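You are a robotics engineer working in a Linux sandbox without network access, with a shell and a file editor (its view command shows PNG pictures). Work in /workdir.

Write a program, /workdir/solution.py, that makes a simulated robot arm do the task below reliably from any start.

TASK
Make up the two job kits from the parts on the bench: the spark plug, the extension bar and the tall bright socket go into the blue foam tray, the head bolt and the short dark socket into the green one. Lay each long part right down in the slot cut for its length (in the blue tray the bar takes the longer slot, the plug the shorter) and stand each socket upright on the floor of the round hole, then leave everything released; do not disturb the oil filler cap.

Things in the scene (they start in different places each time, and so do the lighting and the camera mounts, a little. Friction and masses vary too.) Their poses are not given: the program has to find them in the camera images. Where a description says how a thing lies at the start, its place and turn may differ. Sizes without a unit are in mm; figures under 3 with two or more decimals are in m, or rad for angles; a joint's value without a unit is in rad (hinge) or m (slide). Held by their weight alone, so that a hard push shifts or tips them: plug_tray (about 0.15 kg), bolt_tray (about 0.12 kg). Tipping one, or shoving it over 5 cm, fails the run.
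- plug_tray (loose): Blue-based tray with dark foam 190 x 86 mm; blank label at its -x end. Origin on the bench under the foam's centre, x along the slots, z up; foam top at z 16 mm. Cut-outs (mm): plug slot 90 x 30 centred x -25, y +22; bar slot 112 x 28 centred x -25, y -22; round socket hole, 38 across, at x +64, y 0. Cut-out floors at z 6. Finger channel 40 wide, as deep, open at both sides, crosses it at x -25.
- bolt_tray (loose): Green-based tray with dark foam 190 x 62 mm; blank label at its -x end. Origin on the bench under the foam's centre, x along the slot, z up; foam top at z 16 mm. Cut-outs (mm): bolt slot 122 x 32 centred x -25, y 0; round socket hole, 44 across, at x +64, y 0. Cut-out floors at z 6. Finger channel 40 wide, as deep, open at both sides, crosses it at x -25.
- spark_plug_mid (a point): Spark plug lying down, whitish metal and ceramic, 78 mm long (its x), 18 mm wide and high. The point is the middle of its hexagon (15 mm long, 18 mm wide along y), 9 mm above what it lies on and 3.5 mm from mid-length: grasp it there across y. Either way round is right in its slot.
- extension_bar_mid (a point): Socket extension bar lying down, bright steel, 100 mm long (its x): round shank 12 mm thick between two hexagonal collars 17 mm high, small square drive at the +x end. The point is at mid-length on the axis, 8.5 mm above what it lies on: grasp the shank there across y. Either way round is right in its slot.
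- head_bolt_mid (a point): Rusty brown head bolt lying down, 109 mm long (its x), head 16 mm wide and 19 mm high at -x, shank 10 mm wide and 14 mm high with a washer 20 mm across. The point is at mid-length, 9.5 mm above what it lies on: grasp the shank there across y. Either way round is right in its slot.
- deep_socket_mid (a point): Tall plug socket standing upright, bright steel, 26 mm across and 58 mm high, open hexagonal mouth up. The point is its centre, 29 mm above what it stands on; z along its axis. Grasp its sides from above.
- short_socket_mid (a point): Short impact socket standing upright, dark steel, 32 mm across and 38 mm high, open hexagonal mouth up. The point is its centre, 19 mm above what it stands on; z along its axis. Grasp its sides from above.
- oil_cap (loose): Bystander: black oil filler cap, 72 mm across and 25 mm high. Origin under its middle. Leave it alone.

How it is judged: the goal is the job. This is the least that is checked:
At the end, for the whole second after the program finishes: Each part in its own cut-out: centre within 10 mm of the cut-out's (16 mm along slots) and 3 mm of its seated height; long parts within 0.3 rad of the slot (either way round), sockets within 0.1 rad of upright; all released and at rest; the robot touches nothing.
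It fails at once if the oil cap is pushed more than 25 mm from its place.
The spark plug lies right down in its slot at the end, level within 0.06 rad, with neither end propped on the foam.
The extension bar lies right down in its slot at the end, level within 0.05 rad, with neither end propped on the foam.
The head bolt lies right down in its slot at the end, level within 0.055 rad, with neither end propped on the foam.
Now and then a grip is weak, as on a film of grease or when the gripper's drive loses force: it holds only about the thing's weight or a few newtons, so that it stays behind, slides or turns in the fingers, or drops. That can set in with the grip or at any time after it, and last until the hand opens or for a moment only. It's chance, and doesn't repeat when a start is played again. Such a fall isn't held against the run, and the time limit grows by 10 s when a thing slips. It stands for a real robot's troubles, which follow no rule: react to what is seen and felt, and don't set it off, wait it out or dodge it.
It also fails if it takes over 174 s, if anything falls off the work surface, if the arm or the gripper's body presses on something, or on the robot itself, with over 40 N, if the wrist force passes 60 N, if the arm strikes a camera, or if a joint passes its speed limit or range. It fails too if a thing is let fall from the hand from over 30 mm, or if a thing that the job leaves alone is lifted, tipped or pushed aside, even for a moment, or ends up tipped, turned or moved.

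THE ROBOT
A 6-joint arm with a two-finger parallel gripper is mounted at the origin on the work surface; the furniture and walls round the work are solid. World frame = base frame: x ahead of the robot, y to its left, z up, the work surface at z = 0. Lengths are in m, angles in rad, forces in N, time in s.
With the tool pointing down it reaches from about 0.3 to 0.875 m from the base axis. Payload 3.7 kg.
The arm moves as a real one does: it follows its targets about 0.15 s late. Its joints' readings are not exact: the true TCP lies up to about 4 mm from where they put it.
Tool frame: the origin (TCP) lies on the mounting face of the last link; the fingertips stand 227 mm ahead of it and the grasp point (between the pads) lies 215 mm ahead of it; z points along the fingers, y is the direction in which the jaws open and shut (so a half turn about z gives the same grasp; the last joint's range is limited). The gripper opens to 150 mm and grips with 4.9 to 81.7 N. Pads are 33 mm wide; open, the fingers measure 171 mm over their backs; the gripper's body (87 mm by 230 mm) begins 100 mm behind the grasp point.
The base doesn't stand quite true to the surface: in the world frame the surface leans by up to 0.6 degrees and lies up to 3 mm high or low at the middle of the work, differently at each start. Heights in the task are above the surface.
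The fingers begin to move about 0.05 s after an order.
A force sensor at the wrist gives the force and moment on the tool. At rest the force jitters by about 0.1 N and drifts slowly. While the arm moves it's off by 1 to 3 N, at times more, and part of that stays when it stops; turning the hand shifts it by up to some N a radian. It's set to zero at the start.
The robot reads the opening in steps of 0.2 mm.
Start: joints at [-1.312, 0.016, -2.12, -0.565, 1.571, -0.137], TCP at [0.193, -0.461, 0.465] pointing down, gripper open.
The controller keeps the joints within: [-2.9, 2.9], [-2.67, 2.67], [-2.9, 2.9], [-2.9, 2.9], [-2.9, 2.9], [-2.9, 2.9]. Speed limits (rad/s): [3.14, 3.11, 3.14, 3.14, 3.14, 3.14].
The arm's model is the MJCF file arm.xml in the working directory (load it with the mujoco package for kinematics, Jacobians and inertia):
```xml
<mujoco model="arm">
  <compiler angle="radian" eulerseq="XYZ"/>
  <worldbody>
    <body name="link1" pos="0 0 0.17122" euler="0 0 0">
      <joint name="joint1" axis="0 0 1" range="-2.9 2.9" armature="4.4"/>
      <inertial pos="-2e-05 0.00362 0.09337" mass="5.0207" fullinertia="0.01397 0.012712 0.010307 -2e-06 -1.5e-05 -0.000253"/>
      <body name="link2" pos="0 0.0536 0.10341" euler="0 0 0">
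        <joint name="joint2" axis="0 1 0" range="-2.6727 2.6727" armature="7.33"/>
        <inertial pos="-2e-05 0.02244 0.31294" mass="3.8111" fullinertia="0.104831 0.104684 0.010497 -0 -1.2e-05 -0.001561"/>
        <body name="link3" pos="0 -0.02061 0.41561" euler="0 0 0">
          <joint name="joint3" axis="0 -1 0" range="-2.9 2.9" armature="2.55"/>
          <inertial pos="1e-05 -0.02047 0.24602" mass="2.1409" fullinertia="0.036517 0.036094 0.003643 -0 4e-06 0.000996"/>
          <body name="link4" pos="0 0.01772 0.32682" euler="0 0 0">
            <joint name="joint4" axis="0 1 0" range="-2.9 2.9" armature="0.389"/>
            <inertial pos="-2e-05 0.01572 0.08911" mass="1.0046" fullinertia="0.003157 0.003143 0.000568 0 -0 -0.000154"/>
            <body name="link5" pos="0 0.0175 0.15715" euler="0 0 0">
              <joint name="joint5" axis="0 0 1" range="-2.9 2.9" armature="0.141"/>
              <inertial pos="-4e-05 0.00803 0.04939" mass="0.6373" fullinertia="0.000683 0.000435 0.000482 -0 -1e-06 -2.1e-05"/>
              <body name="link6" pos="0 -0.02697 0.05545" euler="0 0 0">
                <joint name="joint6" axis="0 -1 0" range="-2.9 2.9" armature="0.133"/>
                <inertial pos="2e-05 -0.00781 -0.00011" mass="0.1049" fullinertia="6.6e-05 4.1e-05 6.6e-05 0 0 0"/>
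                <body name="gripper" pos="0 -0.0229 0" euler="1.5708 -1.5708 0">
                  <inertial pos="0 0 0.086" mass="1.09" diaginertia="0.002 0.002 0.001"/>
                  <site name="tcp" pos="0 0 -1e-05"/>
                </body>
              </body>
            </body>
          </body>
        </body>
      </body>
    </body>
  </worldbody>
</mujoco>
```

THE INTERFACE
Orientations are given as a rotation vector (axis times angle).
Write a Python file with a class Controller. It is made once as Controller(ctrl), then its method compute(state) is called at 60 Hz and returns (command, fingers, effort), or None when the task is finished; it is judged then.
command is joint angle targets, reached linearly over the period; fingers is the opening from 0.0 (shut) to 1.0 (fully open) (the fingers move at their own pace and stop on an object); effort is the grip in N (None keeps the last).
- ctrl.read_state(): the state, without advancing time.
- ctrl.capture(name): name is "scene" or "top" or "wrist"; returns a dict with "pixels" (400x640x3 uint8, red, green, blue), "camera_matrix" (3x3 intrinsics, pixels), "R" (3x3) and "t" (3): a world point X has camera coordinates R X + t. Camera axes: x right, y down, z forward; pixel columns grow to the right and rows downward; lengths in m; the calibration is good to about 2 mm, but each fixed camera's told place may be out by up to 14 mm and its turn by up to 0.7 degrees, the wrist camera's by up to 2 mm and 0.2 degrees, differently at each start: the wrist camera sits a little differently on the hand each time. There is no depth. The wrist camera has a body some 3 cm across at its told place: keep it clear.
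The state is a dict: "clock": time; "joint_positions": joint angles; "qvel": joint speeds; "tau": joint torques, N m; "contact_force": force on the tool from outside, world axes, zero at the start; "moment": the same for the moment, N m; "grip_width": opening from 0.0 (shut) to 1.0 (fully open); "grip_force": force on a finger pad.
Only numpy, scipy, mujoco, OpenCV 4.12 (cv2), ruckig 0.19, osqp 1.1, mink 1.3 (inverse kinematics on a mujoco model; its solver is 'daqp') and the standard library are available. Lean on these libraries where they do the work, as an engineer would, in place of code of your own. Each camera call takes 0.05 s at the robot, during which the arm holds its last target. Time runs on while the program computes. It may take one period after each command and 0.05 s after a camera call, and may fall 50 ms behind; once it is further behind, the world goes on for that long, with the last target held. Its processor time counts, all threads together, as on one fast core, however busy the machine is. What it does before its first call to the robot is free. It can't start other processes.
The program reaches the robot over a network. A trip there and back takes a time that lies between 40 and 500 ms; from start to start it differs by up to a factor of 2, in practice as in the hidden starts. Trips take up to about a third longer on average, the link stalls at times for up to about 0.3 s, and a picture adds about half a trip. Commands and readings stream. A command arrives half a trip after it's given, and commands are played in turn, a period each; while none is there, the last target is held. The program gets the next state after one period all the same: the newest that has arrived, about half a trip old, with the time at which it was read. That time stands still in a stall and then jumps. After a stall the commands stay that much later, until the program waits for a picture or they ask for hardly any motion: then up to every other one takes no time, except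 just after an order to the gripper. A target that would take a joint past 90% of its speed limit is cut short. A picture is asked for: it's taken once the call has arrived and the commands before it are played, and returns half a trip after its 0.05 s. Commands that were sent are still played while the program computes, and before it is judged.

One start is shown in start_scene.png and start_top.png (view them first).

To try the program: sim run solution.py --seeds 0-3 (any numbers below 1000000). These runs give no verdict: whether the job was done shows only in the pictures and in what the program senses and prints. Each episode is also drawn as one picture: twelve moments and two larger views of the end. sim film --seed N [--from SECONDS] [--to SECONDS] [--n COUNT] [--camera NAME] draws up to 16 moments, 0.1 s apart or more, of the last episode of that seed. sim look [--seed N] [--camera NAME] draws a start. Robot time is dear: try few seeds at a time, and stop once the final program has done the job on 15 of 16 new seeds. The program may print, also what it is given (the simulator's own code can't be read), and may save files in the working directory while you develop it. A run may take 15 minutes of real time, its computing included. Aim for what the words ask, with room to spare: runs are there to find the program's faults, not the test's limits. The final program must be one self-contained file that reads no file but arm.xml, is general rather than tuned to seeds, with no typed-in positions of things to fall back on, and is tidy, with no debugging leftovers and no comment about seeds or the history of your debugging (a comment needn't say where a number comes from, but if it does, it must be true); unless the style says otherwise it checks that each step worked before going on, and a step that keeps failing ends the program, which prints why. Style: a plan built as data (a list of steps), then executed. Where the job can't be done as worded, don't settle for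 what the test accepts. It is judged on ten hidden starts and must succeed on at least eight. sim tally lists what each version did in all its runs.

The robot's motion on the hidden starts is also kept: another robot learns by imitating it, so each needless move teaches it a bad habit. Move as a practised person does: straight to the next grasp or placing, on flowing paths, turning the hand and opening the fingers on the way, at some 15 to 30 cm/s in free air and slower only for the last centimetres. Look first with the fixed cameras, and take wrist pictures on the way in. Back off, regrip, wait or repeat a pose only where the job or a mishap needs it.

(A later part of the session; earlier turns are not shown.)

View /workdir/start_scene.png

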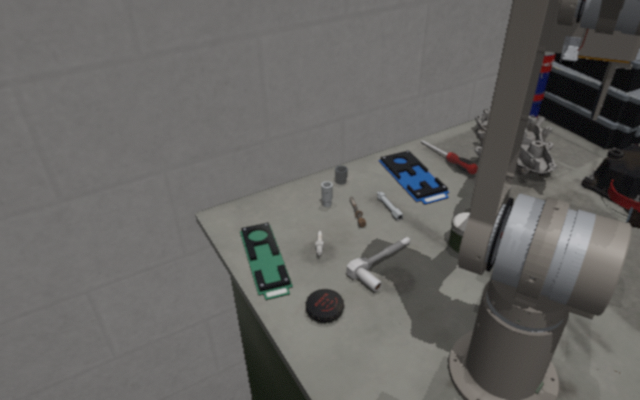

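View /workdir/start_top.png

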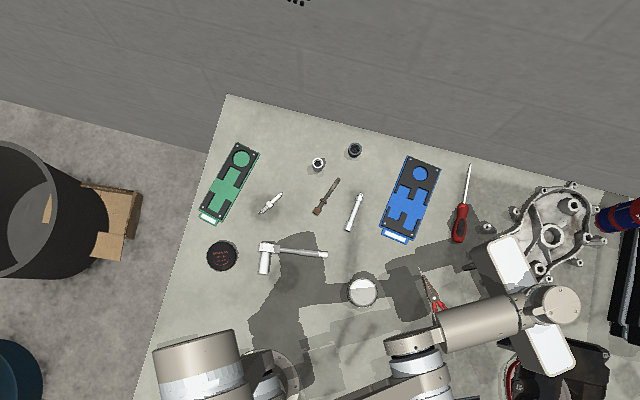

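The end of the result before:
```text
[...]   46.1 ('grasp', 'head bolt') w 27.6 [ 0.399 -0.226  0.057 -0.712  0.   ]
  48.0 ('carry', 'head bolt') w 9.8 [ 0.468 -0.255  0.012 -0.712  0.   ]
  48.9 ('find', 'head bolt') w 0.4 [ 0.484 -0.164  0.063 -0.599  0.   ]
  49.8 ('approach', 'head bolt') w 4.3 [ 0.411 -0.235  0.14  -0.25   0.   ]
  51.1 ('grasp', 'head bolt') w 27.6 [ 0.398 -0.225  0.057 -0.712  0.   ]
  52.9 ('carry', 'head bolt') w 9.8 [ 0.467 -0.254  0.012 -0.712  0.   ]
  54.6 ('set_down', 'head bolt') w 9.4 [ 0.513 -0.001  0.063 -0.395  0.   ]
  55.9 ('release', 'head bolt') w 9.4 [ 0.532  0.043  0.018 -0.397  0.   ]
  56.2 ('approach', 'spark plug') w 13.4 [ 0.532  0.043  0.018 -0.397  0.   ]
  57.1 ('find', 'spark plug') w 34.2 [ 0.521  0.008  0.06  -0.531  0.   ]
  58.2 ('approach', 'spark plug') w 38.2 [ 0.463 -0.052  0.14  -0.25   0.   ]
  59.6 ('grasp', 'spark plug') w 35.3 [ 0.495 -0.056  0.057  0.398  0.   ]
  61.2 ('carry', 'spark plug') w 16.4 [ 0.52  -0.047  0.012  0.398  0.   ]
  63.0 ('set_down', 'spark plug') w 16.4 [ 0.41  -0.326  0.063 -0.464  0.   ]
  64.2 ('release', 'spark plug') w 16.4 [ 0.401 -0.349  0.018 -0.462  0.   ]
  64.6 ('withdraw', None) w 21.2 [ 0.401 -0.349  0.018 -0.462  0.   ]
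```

```bash
cd /workdir && md5sum solution.py && sim run solution.py --seeds 200-203
```

```text
92c88c29627bbb6fa940152aac59b429  solution.py
seed 200: ran (32.4 s, 0.25 s of it while the program computed)
  peaks (forces smoothed over 0.04 s; joint_speed as a share of its limit): {'wrist_N': 2.79, 'joint_speed': 0.5}
  printed:
    Both kits are made up.
seed 201: ran (41.98 s, 0.82 s of it while the program computed)
  peaks (forces smoothed over 0.04 s; joint_speed as a share of its limit): {'wrist_N': 2.37, 'joint_speed': 0.46}
  printed:
    At 29.0 s, carry of the extension bar: it slipped from the fingers.
    At 33.6 s, carry of the extension bar: it slipped from the fingers.
    Both kits are made up.
seed 202: ran (35.04 s, 0.24 s of it while the program computed)
  peaks (forces smoothed over 0.04 s; joint_speed as a share of its limit): {'wrist_N': 2.29, 'joint_speed': 0.45}
  printed:
    Both kits are made up.
seed 203: ran (34.48 s, 0.26 s of it while the program computed)
  peaks (forces smoothed over 0.04 s; joint_speed as a share of its limit): {'wrist_N': 2.42, 'joint_speed': 0.34}
  printed:
    Both kits are made up.
seed 200 drawn, picture: /workdir/pics/film_36_200.png
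seed 201 drawn, picture: /workdir/pics/film_36_201.png
seed 202 drawn, picture: /workdir/pics/film_36_202.png
seed 203 drawn, picture: /workdir/pics/film_36_203.png
4 run
```

```bash
cd /workdir && cat > dev/ends.py <<'E'
import cv2,sys,glob,os,numpy as np
o=[]
for s in sys.argv[1:]:
    f=max(glob.glob(f'pics/film_*_{s}.png'),key=os.path.getmtime); im=cv2.imread(f)[675:].copy()
    cv2.putText(im,s,(250,25),0,.9,(0,255,255),2); o.append(im)
cv2.imwrite('m.png',np.vstack(o))
E
python dev/ends.py 200 201 202 203
```

View /workdir/m.png

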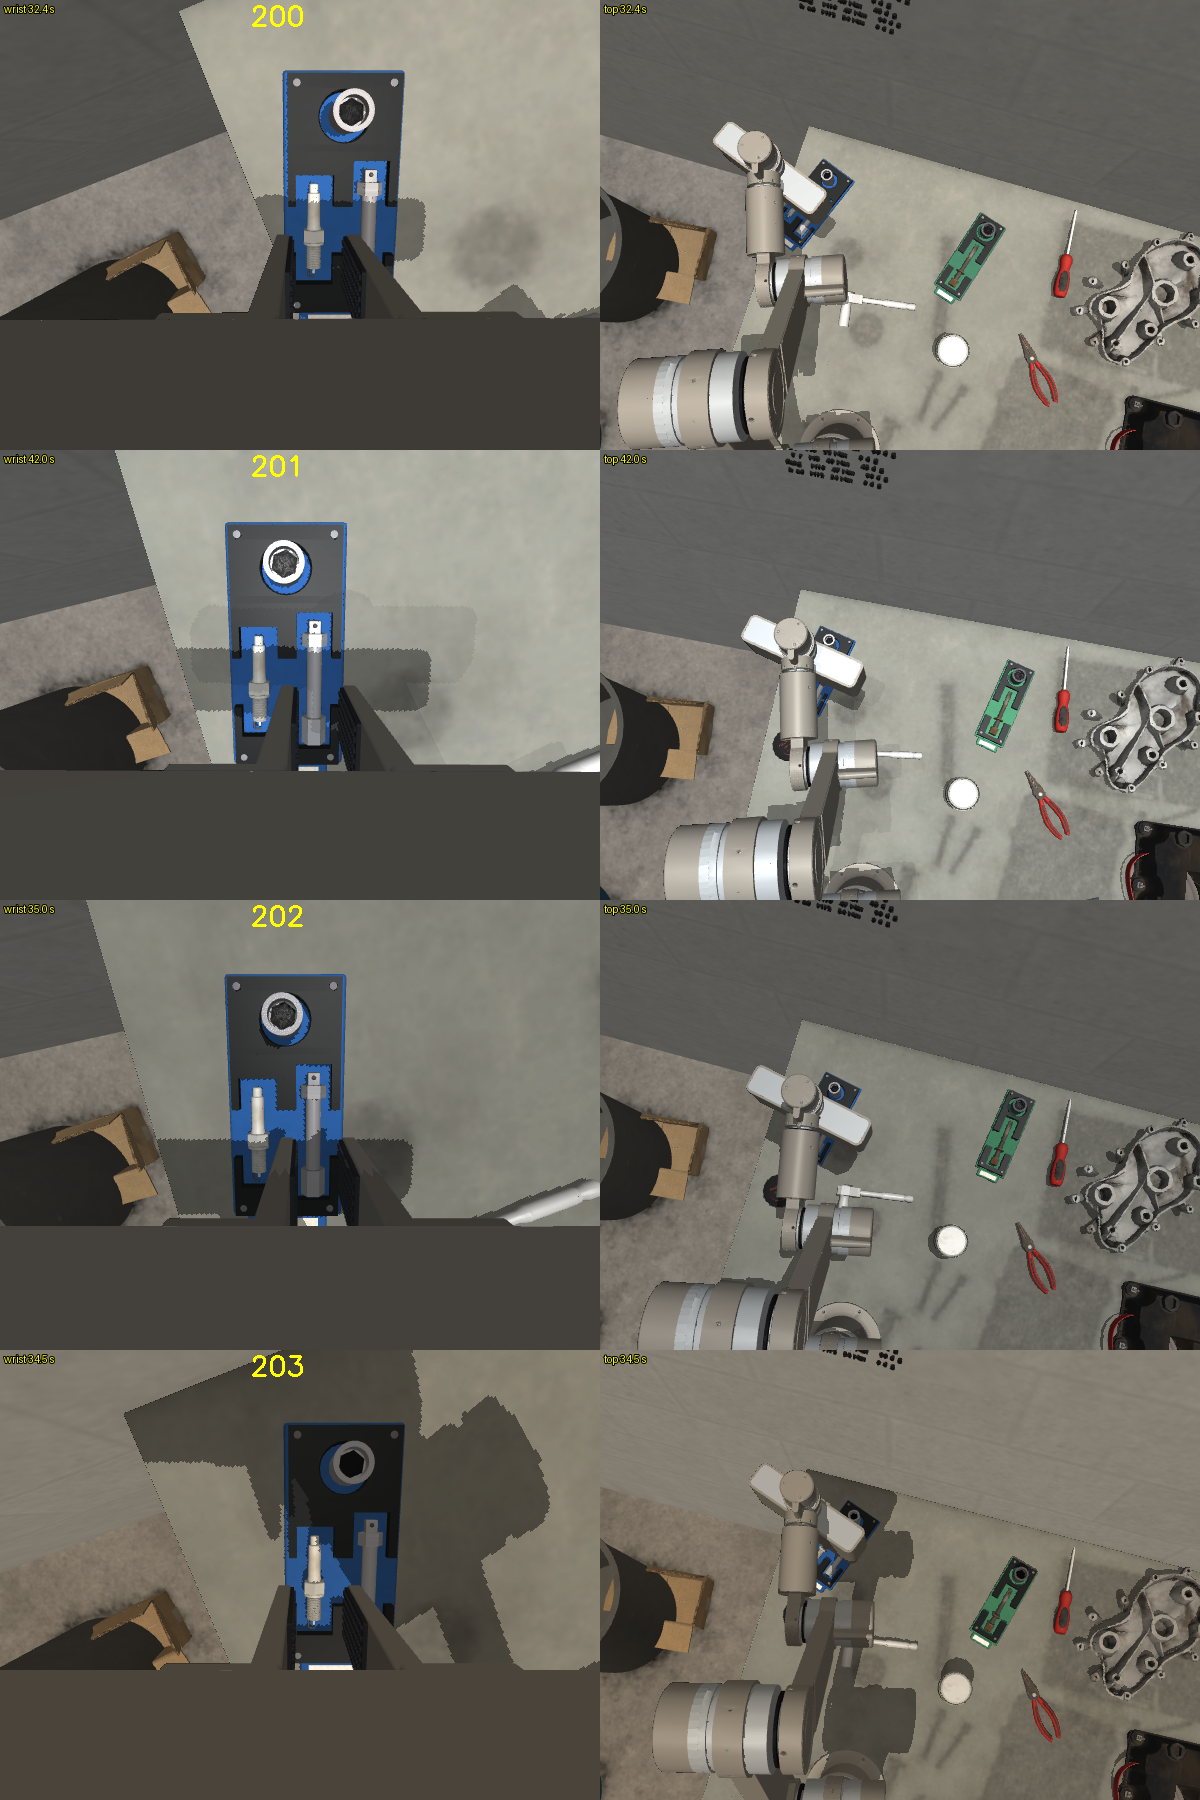

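```bash
cd /workdir && python - <<'E'
import pickle,numpy as np
exec(open('solution.py').read())
arm=Arm()
def tr(f,a,b):
    d=pickle.load(open(f,'rb')); print(f,a,b)
    for st,pose,op,cur,t in d['log'][::3]:
        if a<st['clock']<b:
            arm.state=st
            print('  %.2f'%st['clock'],cur[0],'op %.0f w %.1f F %.1f zcmd %.1f z %.1f Fz %.2f'%(op*1000,st['grip_width']*150,st['grip_force'],pose[2]*1000,arm.measured()[0][2]*1000,st['contact_force'][2]))
tr('data/r_227341725.pkl',15.4,16.6); tr('data/r_227341725.pkl',37.2,38.5); tr('data/r_227341725.pkl',41.8,42.8);tr('data/r_227341867.pkl',42.9,44.1)
E
sim film --seed 201 --from 27.6 --to 34 --n 16 --camera wrist
```

```text
data/r_227341725.pkl 15.4 16.6
  15.43 grasp op 0 w 50.1 F 0.0 zcmd 30.4 z 31.4 Fz -0.55
  15.49 grasp op 0 w 50.1 F 0.0 zcmd 30.4 z 30.5 Fz -0.22
  15.54 grasp op 0 w 49.3 F 0.0 zcmd 30.4 z 30.4 Fz -0.13
  15.58 grasp op 0 w 45.2 F 0.0 zcmd 30.4 z 30.5 Fz 0.00
  15.63 grasp op 0 w 37.8 F 0.0 zcmd 30.4 z 30.7 Fz -0.03
  15.68 carry op 0 w 31.6 F 14.0 zcmd 30.5 z 30.7 Fz -0.49
  15.74 carry op 0 w 31.6 F 14.0 zcmd 31.0 z 30.7 Fz -0.42
  15.79 carry op 0 w 31.6 F 14.0 zcmd 32.8 z 30.7 Fz -0.39
  15.83 carry op 0 w 31.6 F 14.0 zcmd 36.6 z 30.7 Fz -0.39
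  15.88 carry op 0 w 31.8 F 6.2 zcmd 42.4 z 30.7 Fz 0.10
  15.94 carry op 0 w 31.9 F 3.8 zcmd 49.7 z 30.9 Fz -0.70
  15.98 carry op 0 w 31.9 F 3.7 zcmd 57.6 z 31.6 Fz -1.20
  16.04 carry op 0 w 31.8 F 3.6 zcmd 65.5 z 34.4 Fz -1.71
  16.09 carry op 0 w 31.8 F 3.6 zcmd 72.5 z 39.2 Fz -1.03
  16.13 carry op 0 w 31.8 F 3.6 zcmd 78.0 z 44.6 Fz -0.74
  16.19 carry op 0 w 21.5 F 0.0 zcmd 81.3 z 53.6 Fz -0.46
  16.24 carry op 0 w 7.7 F 0.0 zcmd 82.8 z 61.8 Fz -0.02
  16.29 carry op 0 w 2.6 F 0.0 zcmd 83.1 z 69.5 Fz -0.15
  16.33 carry op 0 w 1.1 F 0.0 zcmd 83.2 z 75.0 Fz -0.02
  16.39 carry op 0 w 0.4 F 0.0 zcmd 83.2 z 80.7 Fz 1.05
  16.44 carry op 0 w 0.4 F 0.0 zcmd 83.2 z 83.4 Fz 0.63
  16.48 carry op 0 w 0.4 F 0.0 zcmd 83.2 z 84.0 Fz -0.27
  16.54 find op 4 w 0.4 F 0.0 zcmd 83.2 z 84.0 Fz -0.24
  16.58 find op 4 w 0.4 F 0.0 zcmd 83.5 z 83.9 Fz 0.49
data/r_227341725.pkl 37.2 38.5
  37.23 grasp op 0 w 30.1 F 0.0 zcmd 14.1 z 15.2 Fz -0.40
  37.27 grasp op 0 w 30.1 F 0.0 zcmd 14.1 z 14.4 Fz -0.36
  37.32 grasp op 0 w 30.1 F 0.0 zcmd 14.1 z 14.2 Fz -0.16
  37.37 grasp op 0 w 27.0 F 0.0 zcmd 14.1 z 14.3 Fz 0.07
  37.42 grasp op 0 w 19.1 F 0.0 zcmd 14.1 z 14.4 Fz -0.12
  37.48 carry op 0 w 11.7 F 14.7 zcmd 14.2 z 14.5 Fz -0.38
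  37.52 carry op 0 w 11.7 F 14.0 zcmd 14.4 z 14.5 Fz -0.33
  37.57 carry op 0 w 11.7 F 14.0 zcmd 15.7 z 14.5 Fz -0.26
  37.61 carry op 0 w 11.7 F 14.0 zcmd 18.8 z 14.5 Fz -0.37
  37.61 carry op 0 w 11.7 F 14.0 zcmd 23.9 z 14.5 Fz -0.37
  37.61 carry op 0 w 11.7 F 14.0 zcmd 30.7 z 14.5 Fz -0.37
  37.61 carry op 0 w 11.7 F 14.0 zcmd 38.3 z 14.5 Fz -0.37
  37.61 carry op 0 w 11.7 F 14.0 zcmd 46.1 z 14.5 Fz -0.37
  37.88 carry op 0 w 11.9 F 2.2 zcmd 53.1 z 15.4 Fz -0.12
  37.92 carry op 0 w 11.9 F 2.2 zcmd 58.8 z 15.5 Fz -0.17
  37.97 carry op 0 w 11.9 F 2.2 zcmd 62.4 z 15.7 Fz -0.54
  38.02 carry op 0 w 11.9 F 2.2 zcmd 64.1 z 16.8 Fz -0.76
  38.08 carry op 0 w 11.2 F 2.0 zcmd 64.6 z 20.3 Fz -0.14
  38.12 carry op 0 w 4.7 F 0.0 zcmd 64.6 z 25.5 Fz -0.88
  38.17 carry op 0 w 1.7 F 0.0 zcmd 64.6 z 32.2 Fz -0.55
  38.23 carry op 0 w 0.6 F 0.0 zcmd 64.6 z 39.8 Fz 0.24
  38.27 carry op 0 w 0.4 F 0.0 zcmd 64.6 z 47.4 Fz 0.42
  38.33 carry op 0 w 0.4 F 0.0 zcmd 64.6 z 54.2 Fz 0.86
  38.37 carry op 0 w 0.4 F 0.0 zcmd 64.6 z 58.8 Fz 1.58
  38.42 find op 4 w 0.4 F 0.0 zcmd 64.6 z 62.5 Fz 1.21
  38.47 find op 4 w 0.4 F 0.0 zcmd 65.2 z 64.5 Fz 0.88
data/r_227341725.pkl 41.8 42.8
  41.81 grasp op 30 w 30.1 F 0.0 zcmd 14.0 z 16.8 Fz -0.02
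  41.87 grasp op 0 w 30.1 F 0.0 zcmd 14.0 z 14.9 Fz -0.18
  41.92 grasp op 0 w 30.1 F 0.0 zcmd 14.0 z 14.2 Fz 0.20
  41.96 grasp op 0 w 30.1 F 0.0 zcmd 14.0 z 14.1 Fz 0.19
  42.01 grasp op 0 w 27.0 F 0.0 zcmd 14.0 z 14.2 Fz 0.29
  42.06 grasp op 0 w 20.4 F 0.0 zcmd 14.0 z 14.3 Fz 0.37
  42.12 carry op 0 w 11.7 F 14.3 zcmd 14.0 z 14.4 Fz 0.13
  42.17 carry op 0 w 11.7 F 14.0 zcmd 14.3 z 14.4 Fz -0.03
  42.22 carry op 0 w 11.7 F 14.0 zcmd 15.6 z 14.4 Fz -0.08
  42.26 carry op 0 w 11.7 F 14.0 zcmd 18.7 z 14.4 Fz 0.03
  42.32 carry op 0 w 11.7 F 14.0 zcmd 23.8 z 14.4 Fz 0.07
  42.37 carry op 0 w 11.7 F 14.0 zcmd 30.6 z 14.4 Fz -0.70
  42.41 carry op 0 w 11.7 F 14.0 zcmd 38.2 z 14.8 Fz -1.36
  42.47 carry op 0 w 11.7 F 14.0 zcmd 45.9 z 16.8 Fz -1.76
  42.52 carry op 0 w 11.7 F 14.0 zcmd 53.0 z 20.6 Fz -1.55
  42.57 carry op 0 w 11.7 F 14.0 zcmd 58.6 z 26.1 Fz -1.29
  42.61 carry op 0 w 11.7 F 14.0 zcmd 62.2 z 31.8 Fz -1.11
  42.67 carry op 0 w 11.7 F 14.0 zcmd 63.9 z 40.7 Fz -0.44
  42.72 carry op 0 w 11.7 F 14.0 zcmd 64.3 z 48.2 Fz -0.12
  42.77 carry op 0 w 11.7 F 14.0 zcmd 64.4 z 54.8 Fz 0.28
data/r_227341867.pkl 42.9 44.1
  42.93 grasp op 0 w 27.6 F 0.0 zcmd 11.7 z 15.7 Fz -0.11
  42.98 grasp op 0 w 27.6 F 0.0 zcmd 11.7 z 13.7 Fz -0.31
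  43.03 grasp op 0 w 27.6 F 0.0 zcmd 11.7 z 12.4 Fz -0.06
  43.08 grasp op 0 w 27.6 F 0.0 zcmd 11.7 z 11.9 Fz 0.20
  43.12 grasp op 0 w 26.3 F 0.0 zcmd 11.7 z 11.8 Fz 0.37
  43.18 grasp op 0 w 19.3 F 0.0 zcmd 11.7 z 12.0 Fz 0.32
  43.23 grasp op 0 w 11.2 F 0.0 zcmd 11.7 z 12.0 Fz 0.55
  43.28 carry op 0 w 9.4 F 14.0 zcmd 11.8 z 12.0 Fz 0.33
  43.32 carry op 0 w 9.4 F 14.0 zcmd 12.7 z 12.0 Fz 0.30
  43.38 carry op 0 w 9.4 F 14.0 zcmd 15.1 z 12.0 Fz 0.34
  43.42 carry op 0 w 9.6 F 7.9 zcmd 19.5 z 12.0 Fz 0.48
  43.48 carry op 0 w 9.6 F 2.0 zcmd 25.9 z 12.0 Fz 0.49
  43.52 carry op 0 w 9.6 F 1.5 zcmd 33.4 z 12.0 Fz 0.32
  43.58 carry op 0 w 9.6 F 1.5 zcmd 41.3 z 12.2 Fz -0.17
  43.62 carry op 0 w 9.6 F 1.5 zcmd 48.8 z 13.3 Fz -0.81
  43.67 carry op 0 w 9.6 F 1.5 zcmd 55.2 z 16.1 Fz -1.05
  43.73 carry op 0 w 7.6 F 0.0 zcmd 59.7 z 22.0 Fz -0.98
  43.77 carry op 0 w 3.2 F 0.0 zcmd 62.1 z 27.4 Fz -0.81
  43.83 carry op 0 w 0.9 F 0.0 zcmd 62.9 z 36.1 Fz -0.41
  43.88 carry op 0 w 0.4 F 0.0 zcmd 63.1 z 43.5 Fz -0.40
  43.92 carry op 0 w 0.4 F 0.0 zcmd 63.2 z 49.4 Fz -0.04
  43.97 carry op 0 w 0.4 F 0.0 zcmd 63.2 z 54.8 Fz 0.60
  44.02 find op 4 w 0.4 F 0.0 zcmd 63.2 z 59.6 Fz 0.86
  44.08 find op 4 w 0.4 F 0.0 zcmd 63.5 z 62.7 Fz 1.20
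picture: /workdir/pics/part_5_201.png
```

View /workdir/pics/part_5_201.png

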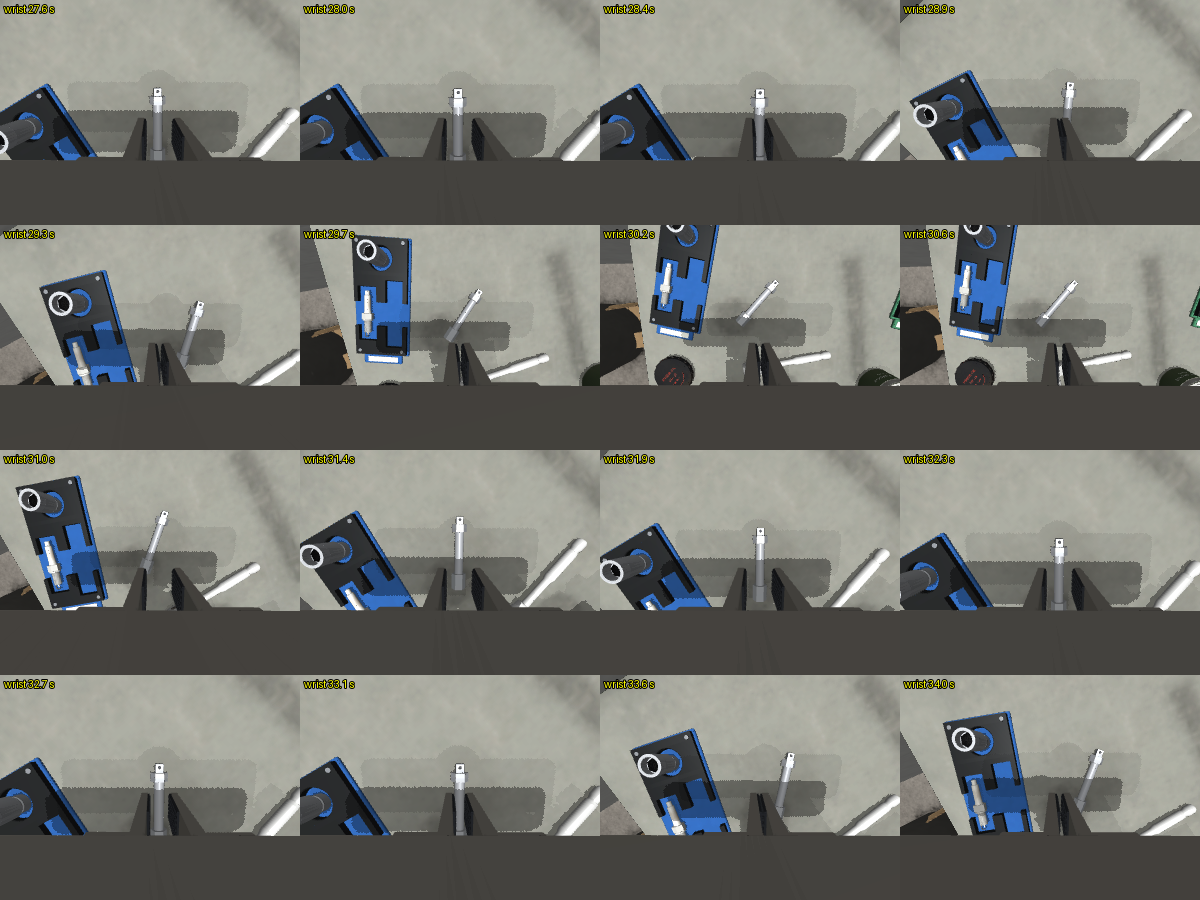

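```bash
cd /workdir && sim run solution.py --seeds 204-207 && python dev/ends.py 204 205 206 207
```

View /workdir/m.png

```text
seed 204: ran (34.96 s, 0.33 s of it while the program computed)
  peaks (forces smoothed over 0.04 s; joint_speed as a share of its limit): {'wrist_N': 4.28, 'joint_speed': 0.29}
  printed:
    Both kits are made up.
seed 205: ran (34.38 s, 0.31 s of it while the program computed)
  peaks (forces smoothed over 0.04 s; joint_speed as a share of its limit): {'wrist_N': 2.61, 'joint_speed': 0.32}
  printed:
    Both kits are made up.
seed 206: ran (37.73 s, 0.5 s of it while the program computed)
  peaks (forces smoothed over 0.04 s; joint_speed as a share of its limit): {'wrist_N': 11.76, 'joint_speed': 0.37}
  printed:
    At 29.0 s, carry of the extension bar: it slipped from the fingers.
    Both kits are made up.
seed 207: ran (33.01 s, 0.33 s of it while the program computed)
  peaks (forces smoothed over 0.04 s; joint_speed as a share of its limit): {'wrist_N': 2.71, 'joint_speed': 0.34}
  printed:
    Both kits are made up.
seed 204 drawn, picture: /workdir/pics/film_40_204.png
seed 205 drawn, picture: /workdir/pics/film_40_205.png
seed 206 drawn, picture: /workdir/pics/film_40_206.png
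seed 207 drawn, picture: /workdir/pics/film_40_207.png
4 run
```

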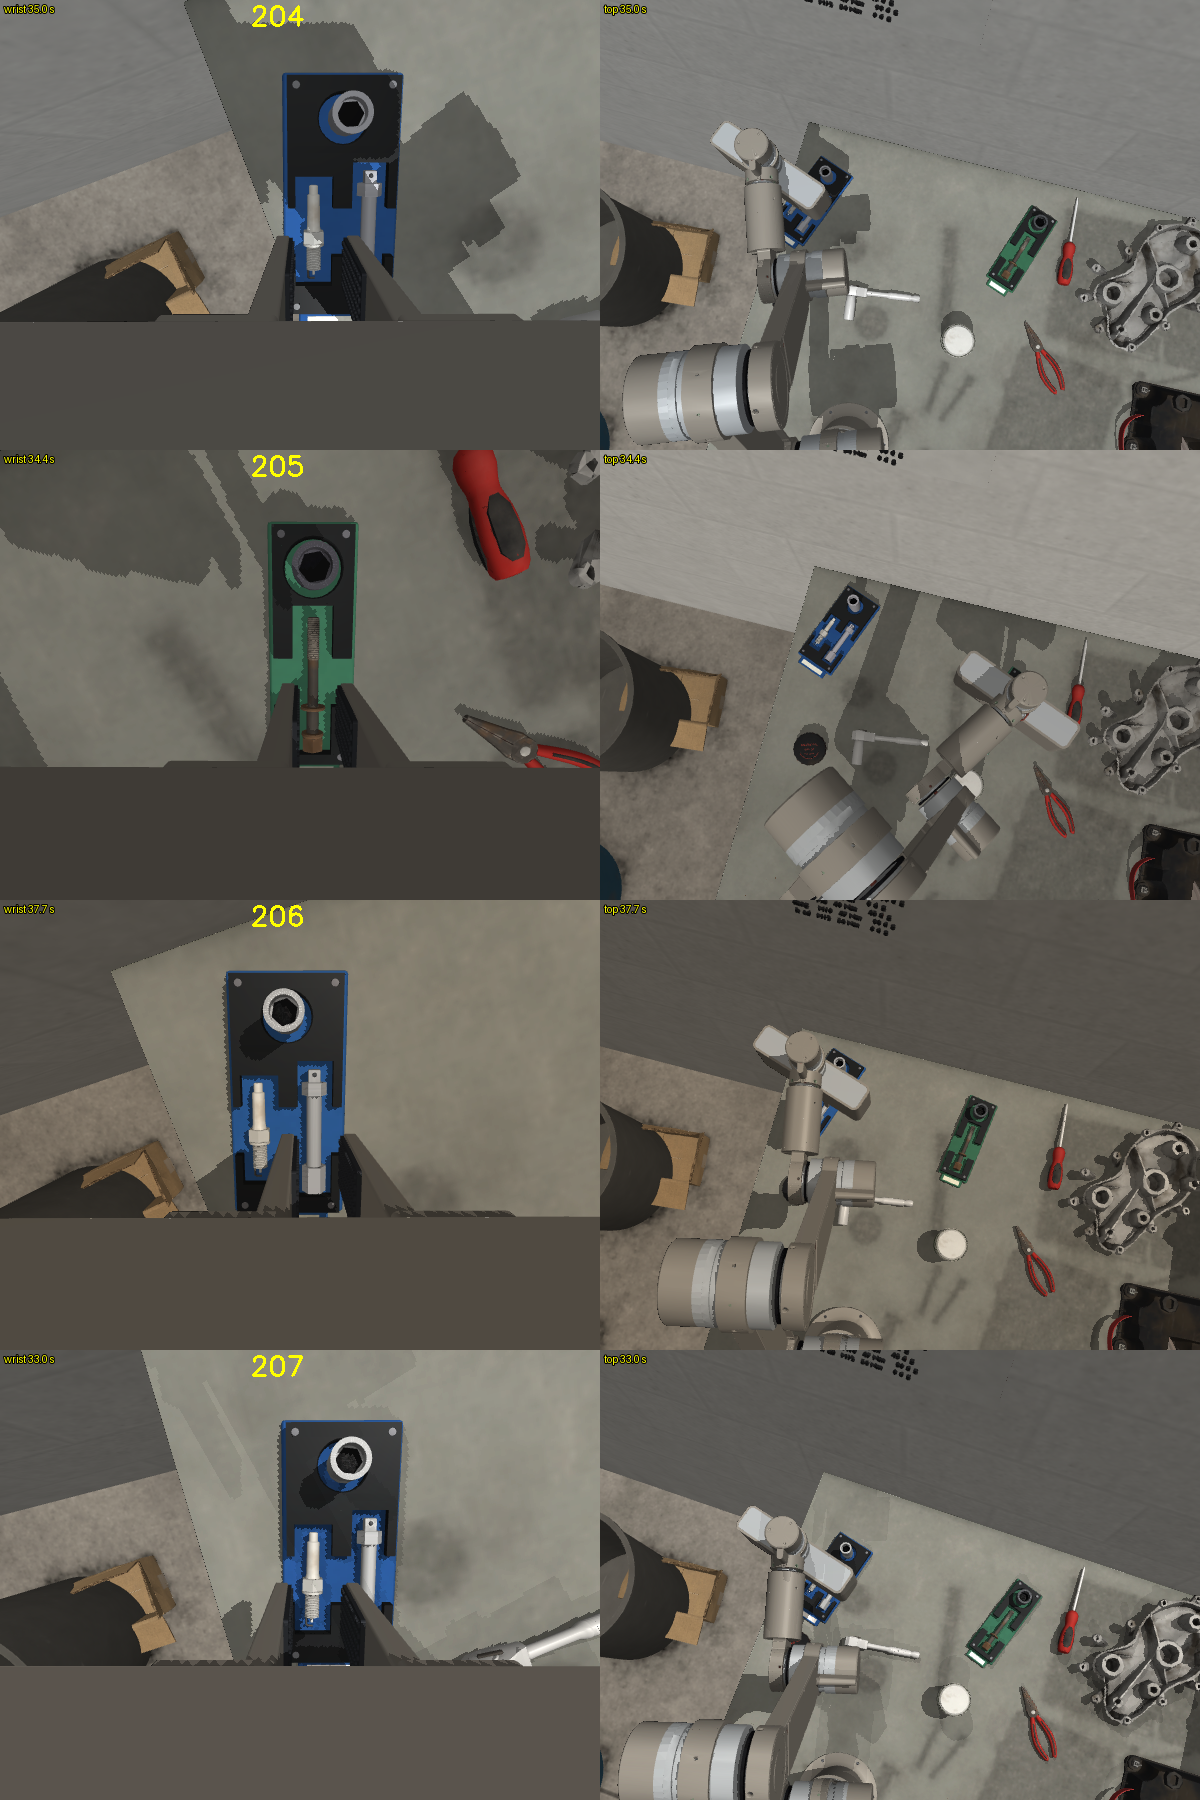

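```bash
cd /workdir && sim run solution.py --seeds 208-211 && python dev/ends.py 208 209 210 211
```

View /workdir/m.png

```text
seed 208: ran (35.63 s, 0.3 s of it while the program computed)
  peaks (forces smoothed over 0.04 s; joint_speed as a share of its limit): {'wrist_N': 17.09, 'joint_speed': 0.37}
  printed:
    Both kits are made up.
seed 209: ran (35.29 s, 0.28 s of it while the program computed)
  peaks (forces smoothed over 0.04 s; joint_speed as a share of its limit): {'wrist_N': 4.17, 'joint_speed': 0.45}
  printed:
    Both kits are made up.
seed 210: ran (33.68 s, 0.25 s of it while the program computed)
  peaks (forces smoothed over 0.04 s; joint_speed as a share of its limit): {'wrist_N': 2.39, 'joint_speed': 0.47}
  printed:
    Both kits are made up.
seed 211: ran (33.08 s, 0.28 s of it while the program computed)
  peaks (forces smoothed over 0.04 s; joint_speed as a share of its limit): {'wrist_N': 21.86, 'joint_speed': 0.43}
  printed:
    Both kits are made up.
seed 208 drawn, picture: /workdir/pics/film_44_208.png
seed 209 drawn, picture: /workdir/pics/film_44_209.png
seed 210 drawn, picture: /workdir/pics/film_44_210.png
seed 211 drawn, picture: /workdir/pics/film_44_211.png
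4 run
```

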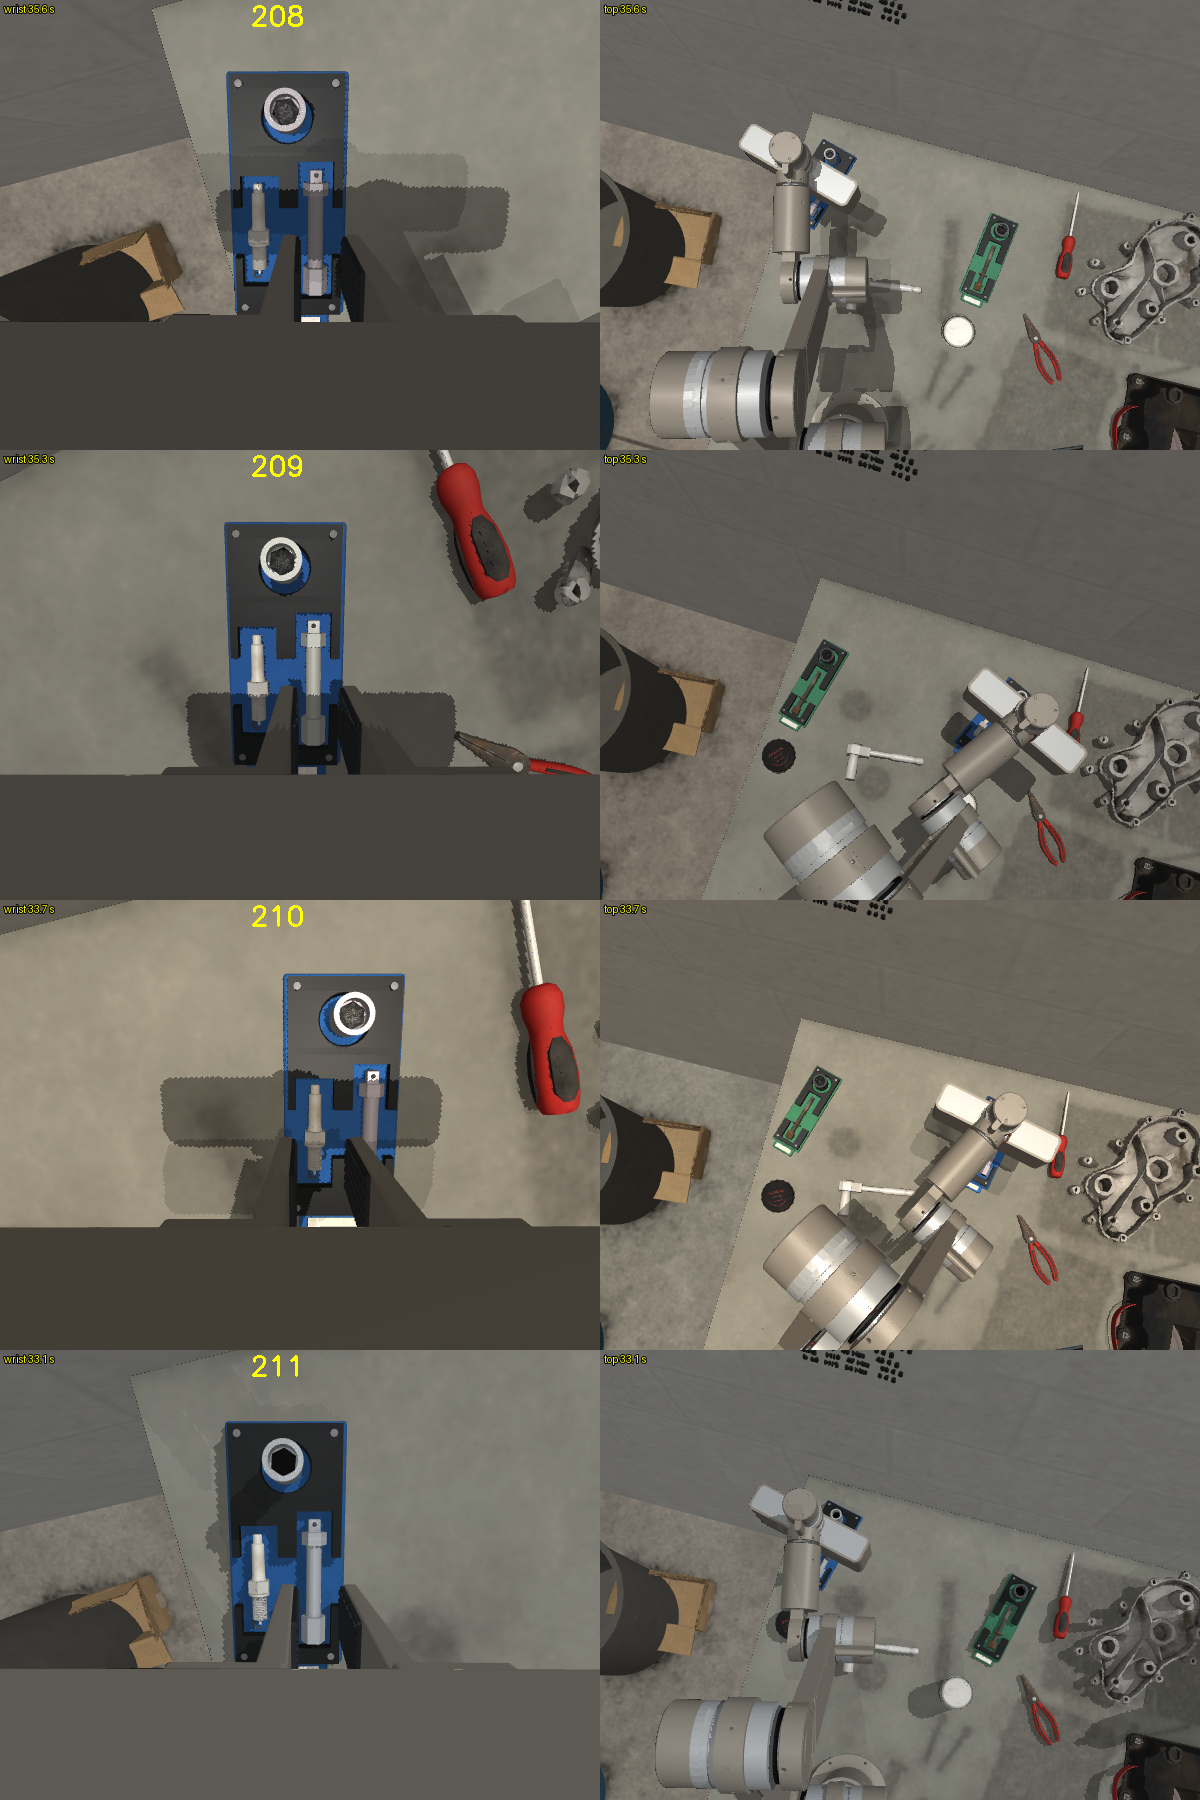

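```bash
cd /workdir && sim run solution.py --seeds 212-215 && python dev/ends.py 212 213 214 215; sim tally | tail -4; md5sum solution.py
```

View /workdir/m.png

```text
seed 212: ran (32.65 s, 0.34 s of it while the program computed)
  peaks (forces smoothed over 0.04 s; joint_speed as a share of its limit): {'wrist_N': 2.28, 'joint_speed': 0.31}
  printed:
    Both kits are made up.
seed 213: ran (31.62 s, 0.28 s of it while the program computed)
  peaks (forces smoothed over 0.04 s; joint_speed as a share of its limit): {'wrist_N': 2.44, 'joint_speed': 0.36}
  printed:
    Both kits are made up.
seed 214: ran (35.08 s, 0.3 s of it while the program computed)
  peaks (forces smoothed over 0.04 s; joint_speed as a share of its limit): {'wrist_N': 2.32, 'joint_speed': 0.27}
  printed:
    Both kits are made up.
seed 215: ran (34.5 s, 0.33 s of it while the program computed)
  peaks (forces smoothed over 0.04 s; joint_speed as a share of its limit): {'wrist_N': 4.78, 'joint_speed': 0.34}
  printed:
    Both kits are made up.
seed 212 drawn, picture: /workdir/pics/film_48_212.png
seed 213 drawn, picture: /workdir/pics/film_48_213.png
seed 214 drawn, picture: /workdir/pics/film_48_214.png
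seed 215 drawn, picture: /workdir/pics/film_48_215.png
4 run
version 10, dev/_run.py: 2 runs, on seeds 32,75; peak wrist force 6 N, highest fall 16 mm, largest shift of a thing to be left alone 0 mm
version 11, dev/_run.py: 8 runs, on seeds 100-107; peak wrist force 30 N, highest fall 0 mm, largest shift of a thing to be left alone 0 mm
version 12, dev/_run.py: 2 runs, on seeds 150-151; peak wrist force 3 N, highest fall 28 mm, largest shift of a thing to be left alone 0 mm
version 13, solution.py as it stands: 16 runs, on seeds 200-215; peak wrist force 22 N, highest fall 4 mm, largest shift of a thing to be left alone 0 mm
92c88c29627bbb6fa940152aac59b429  solution.py
```

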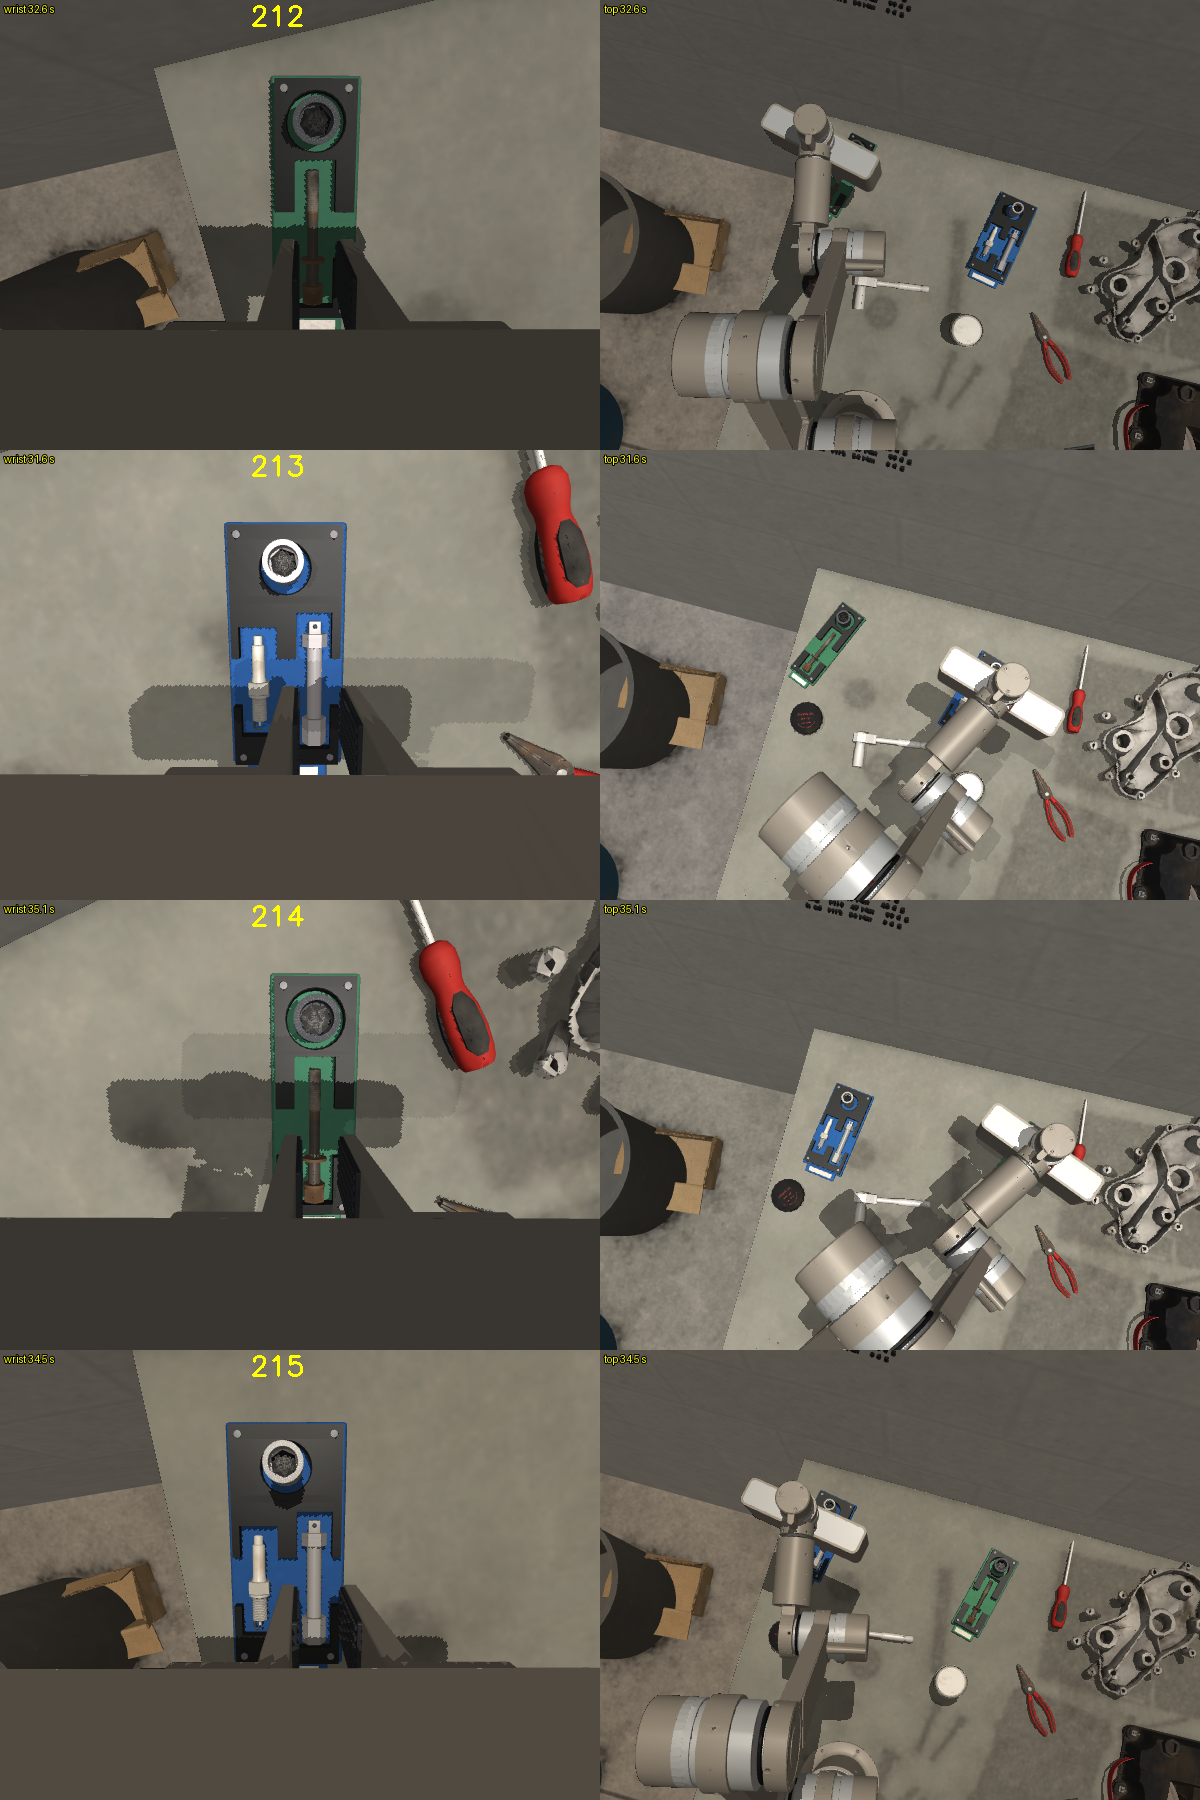

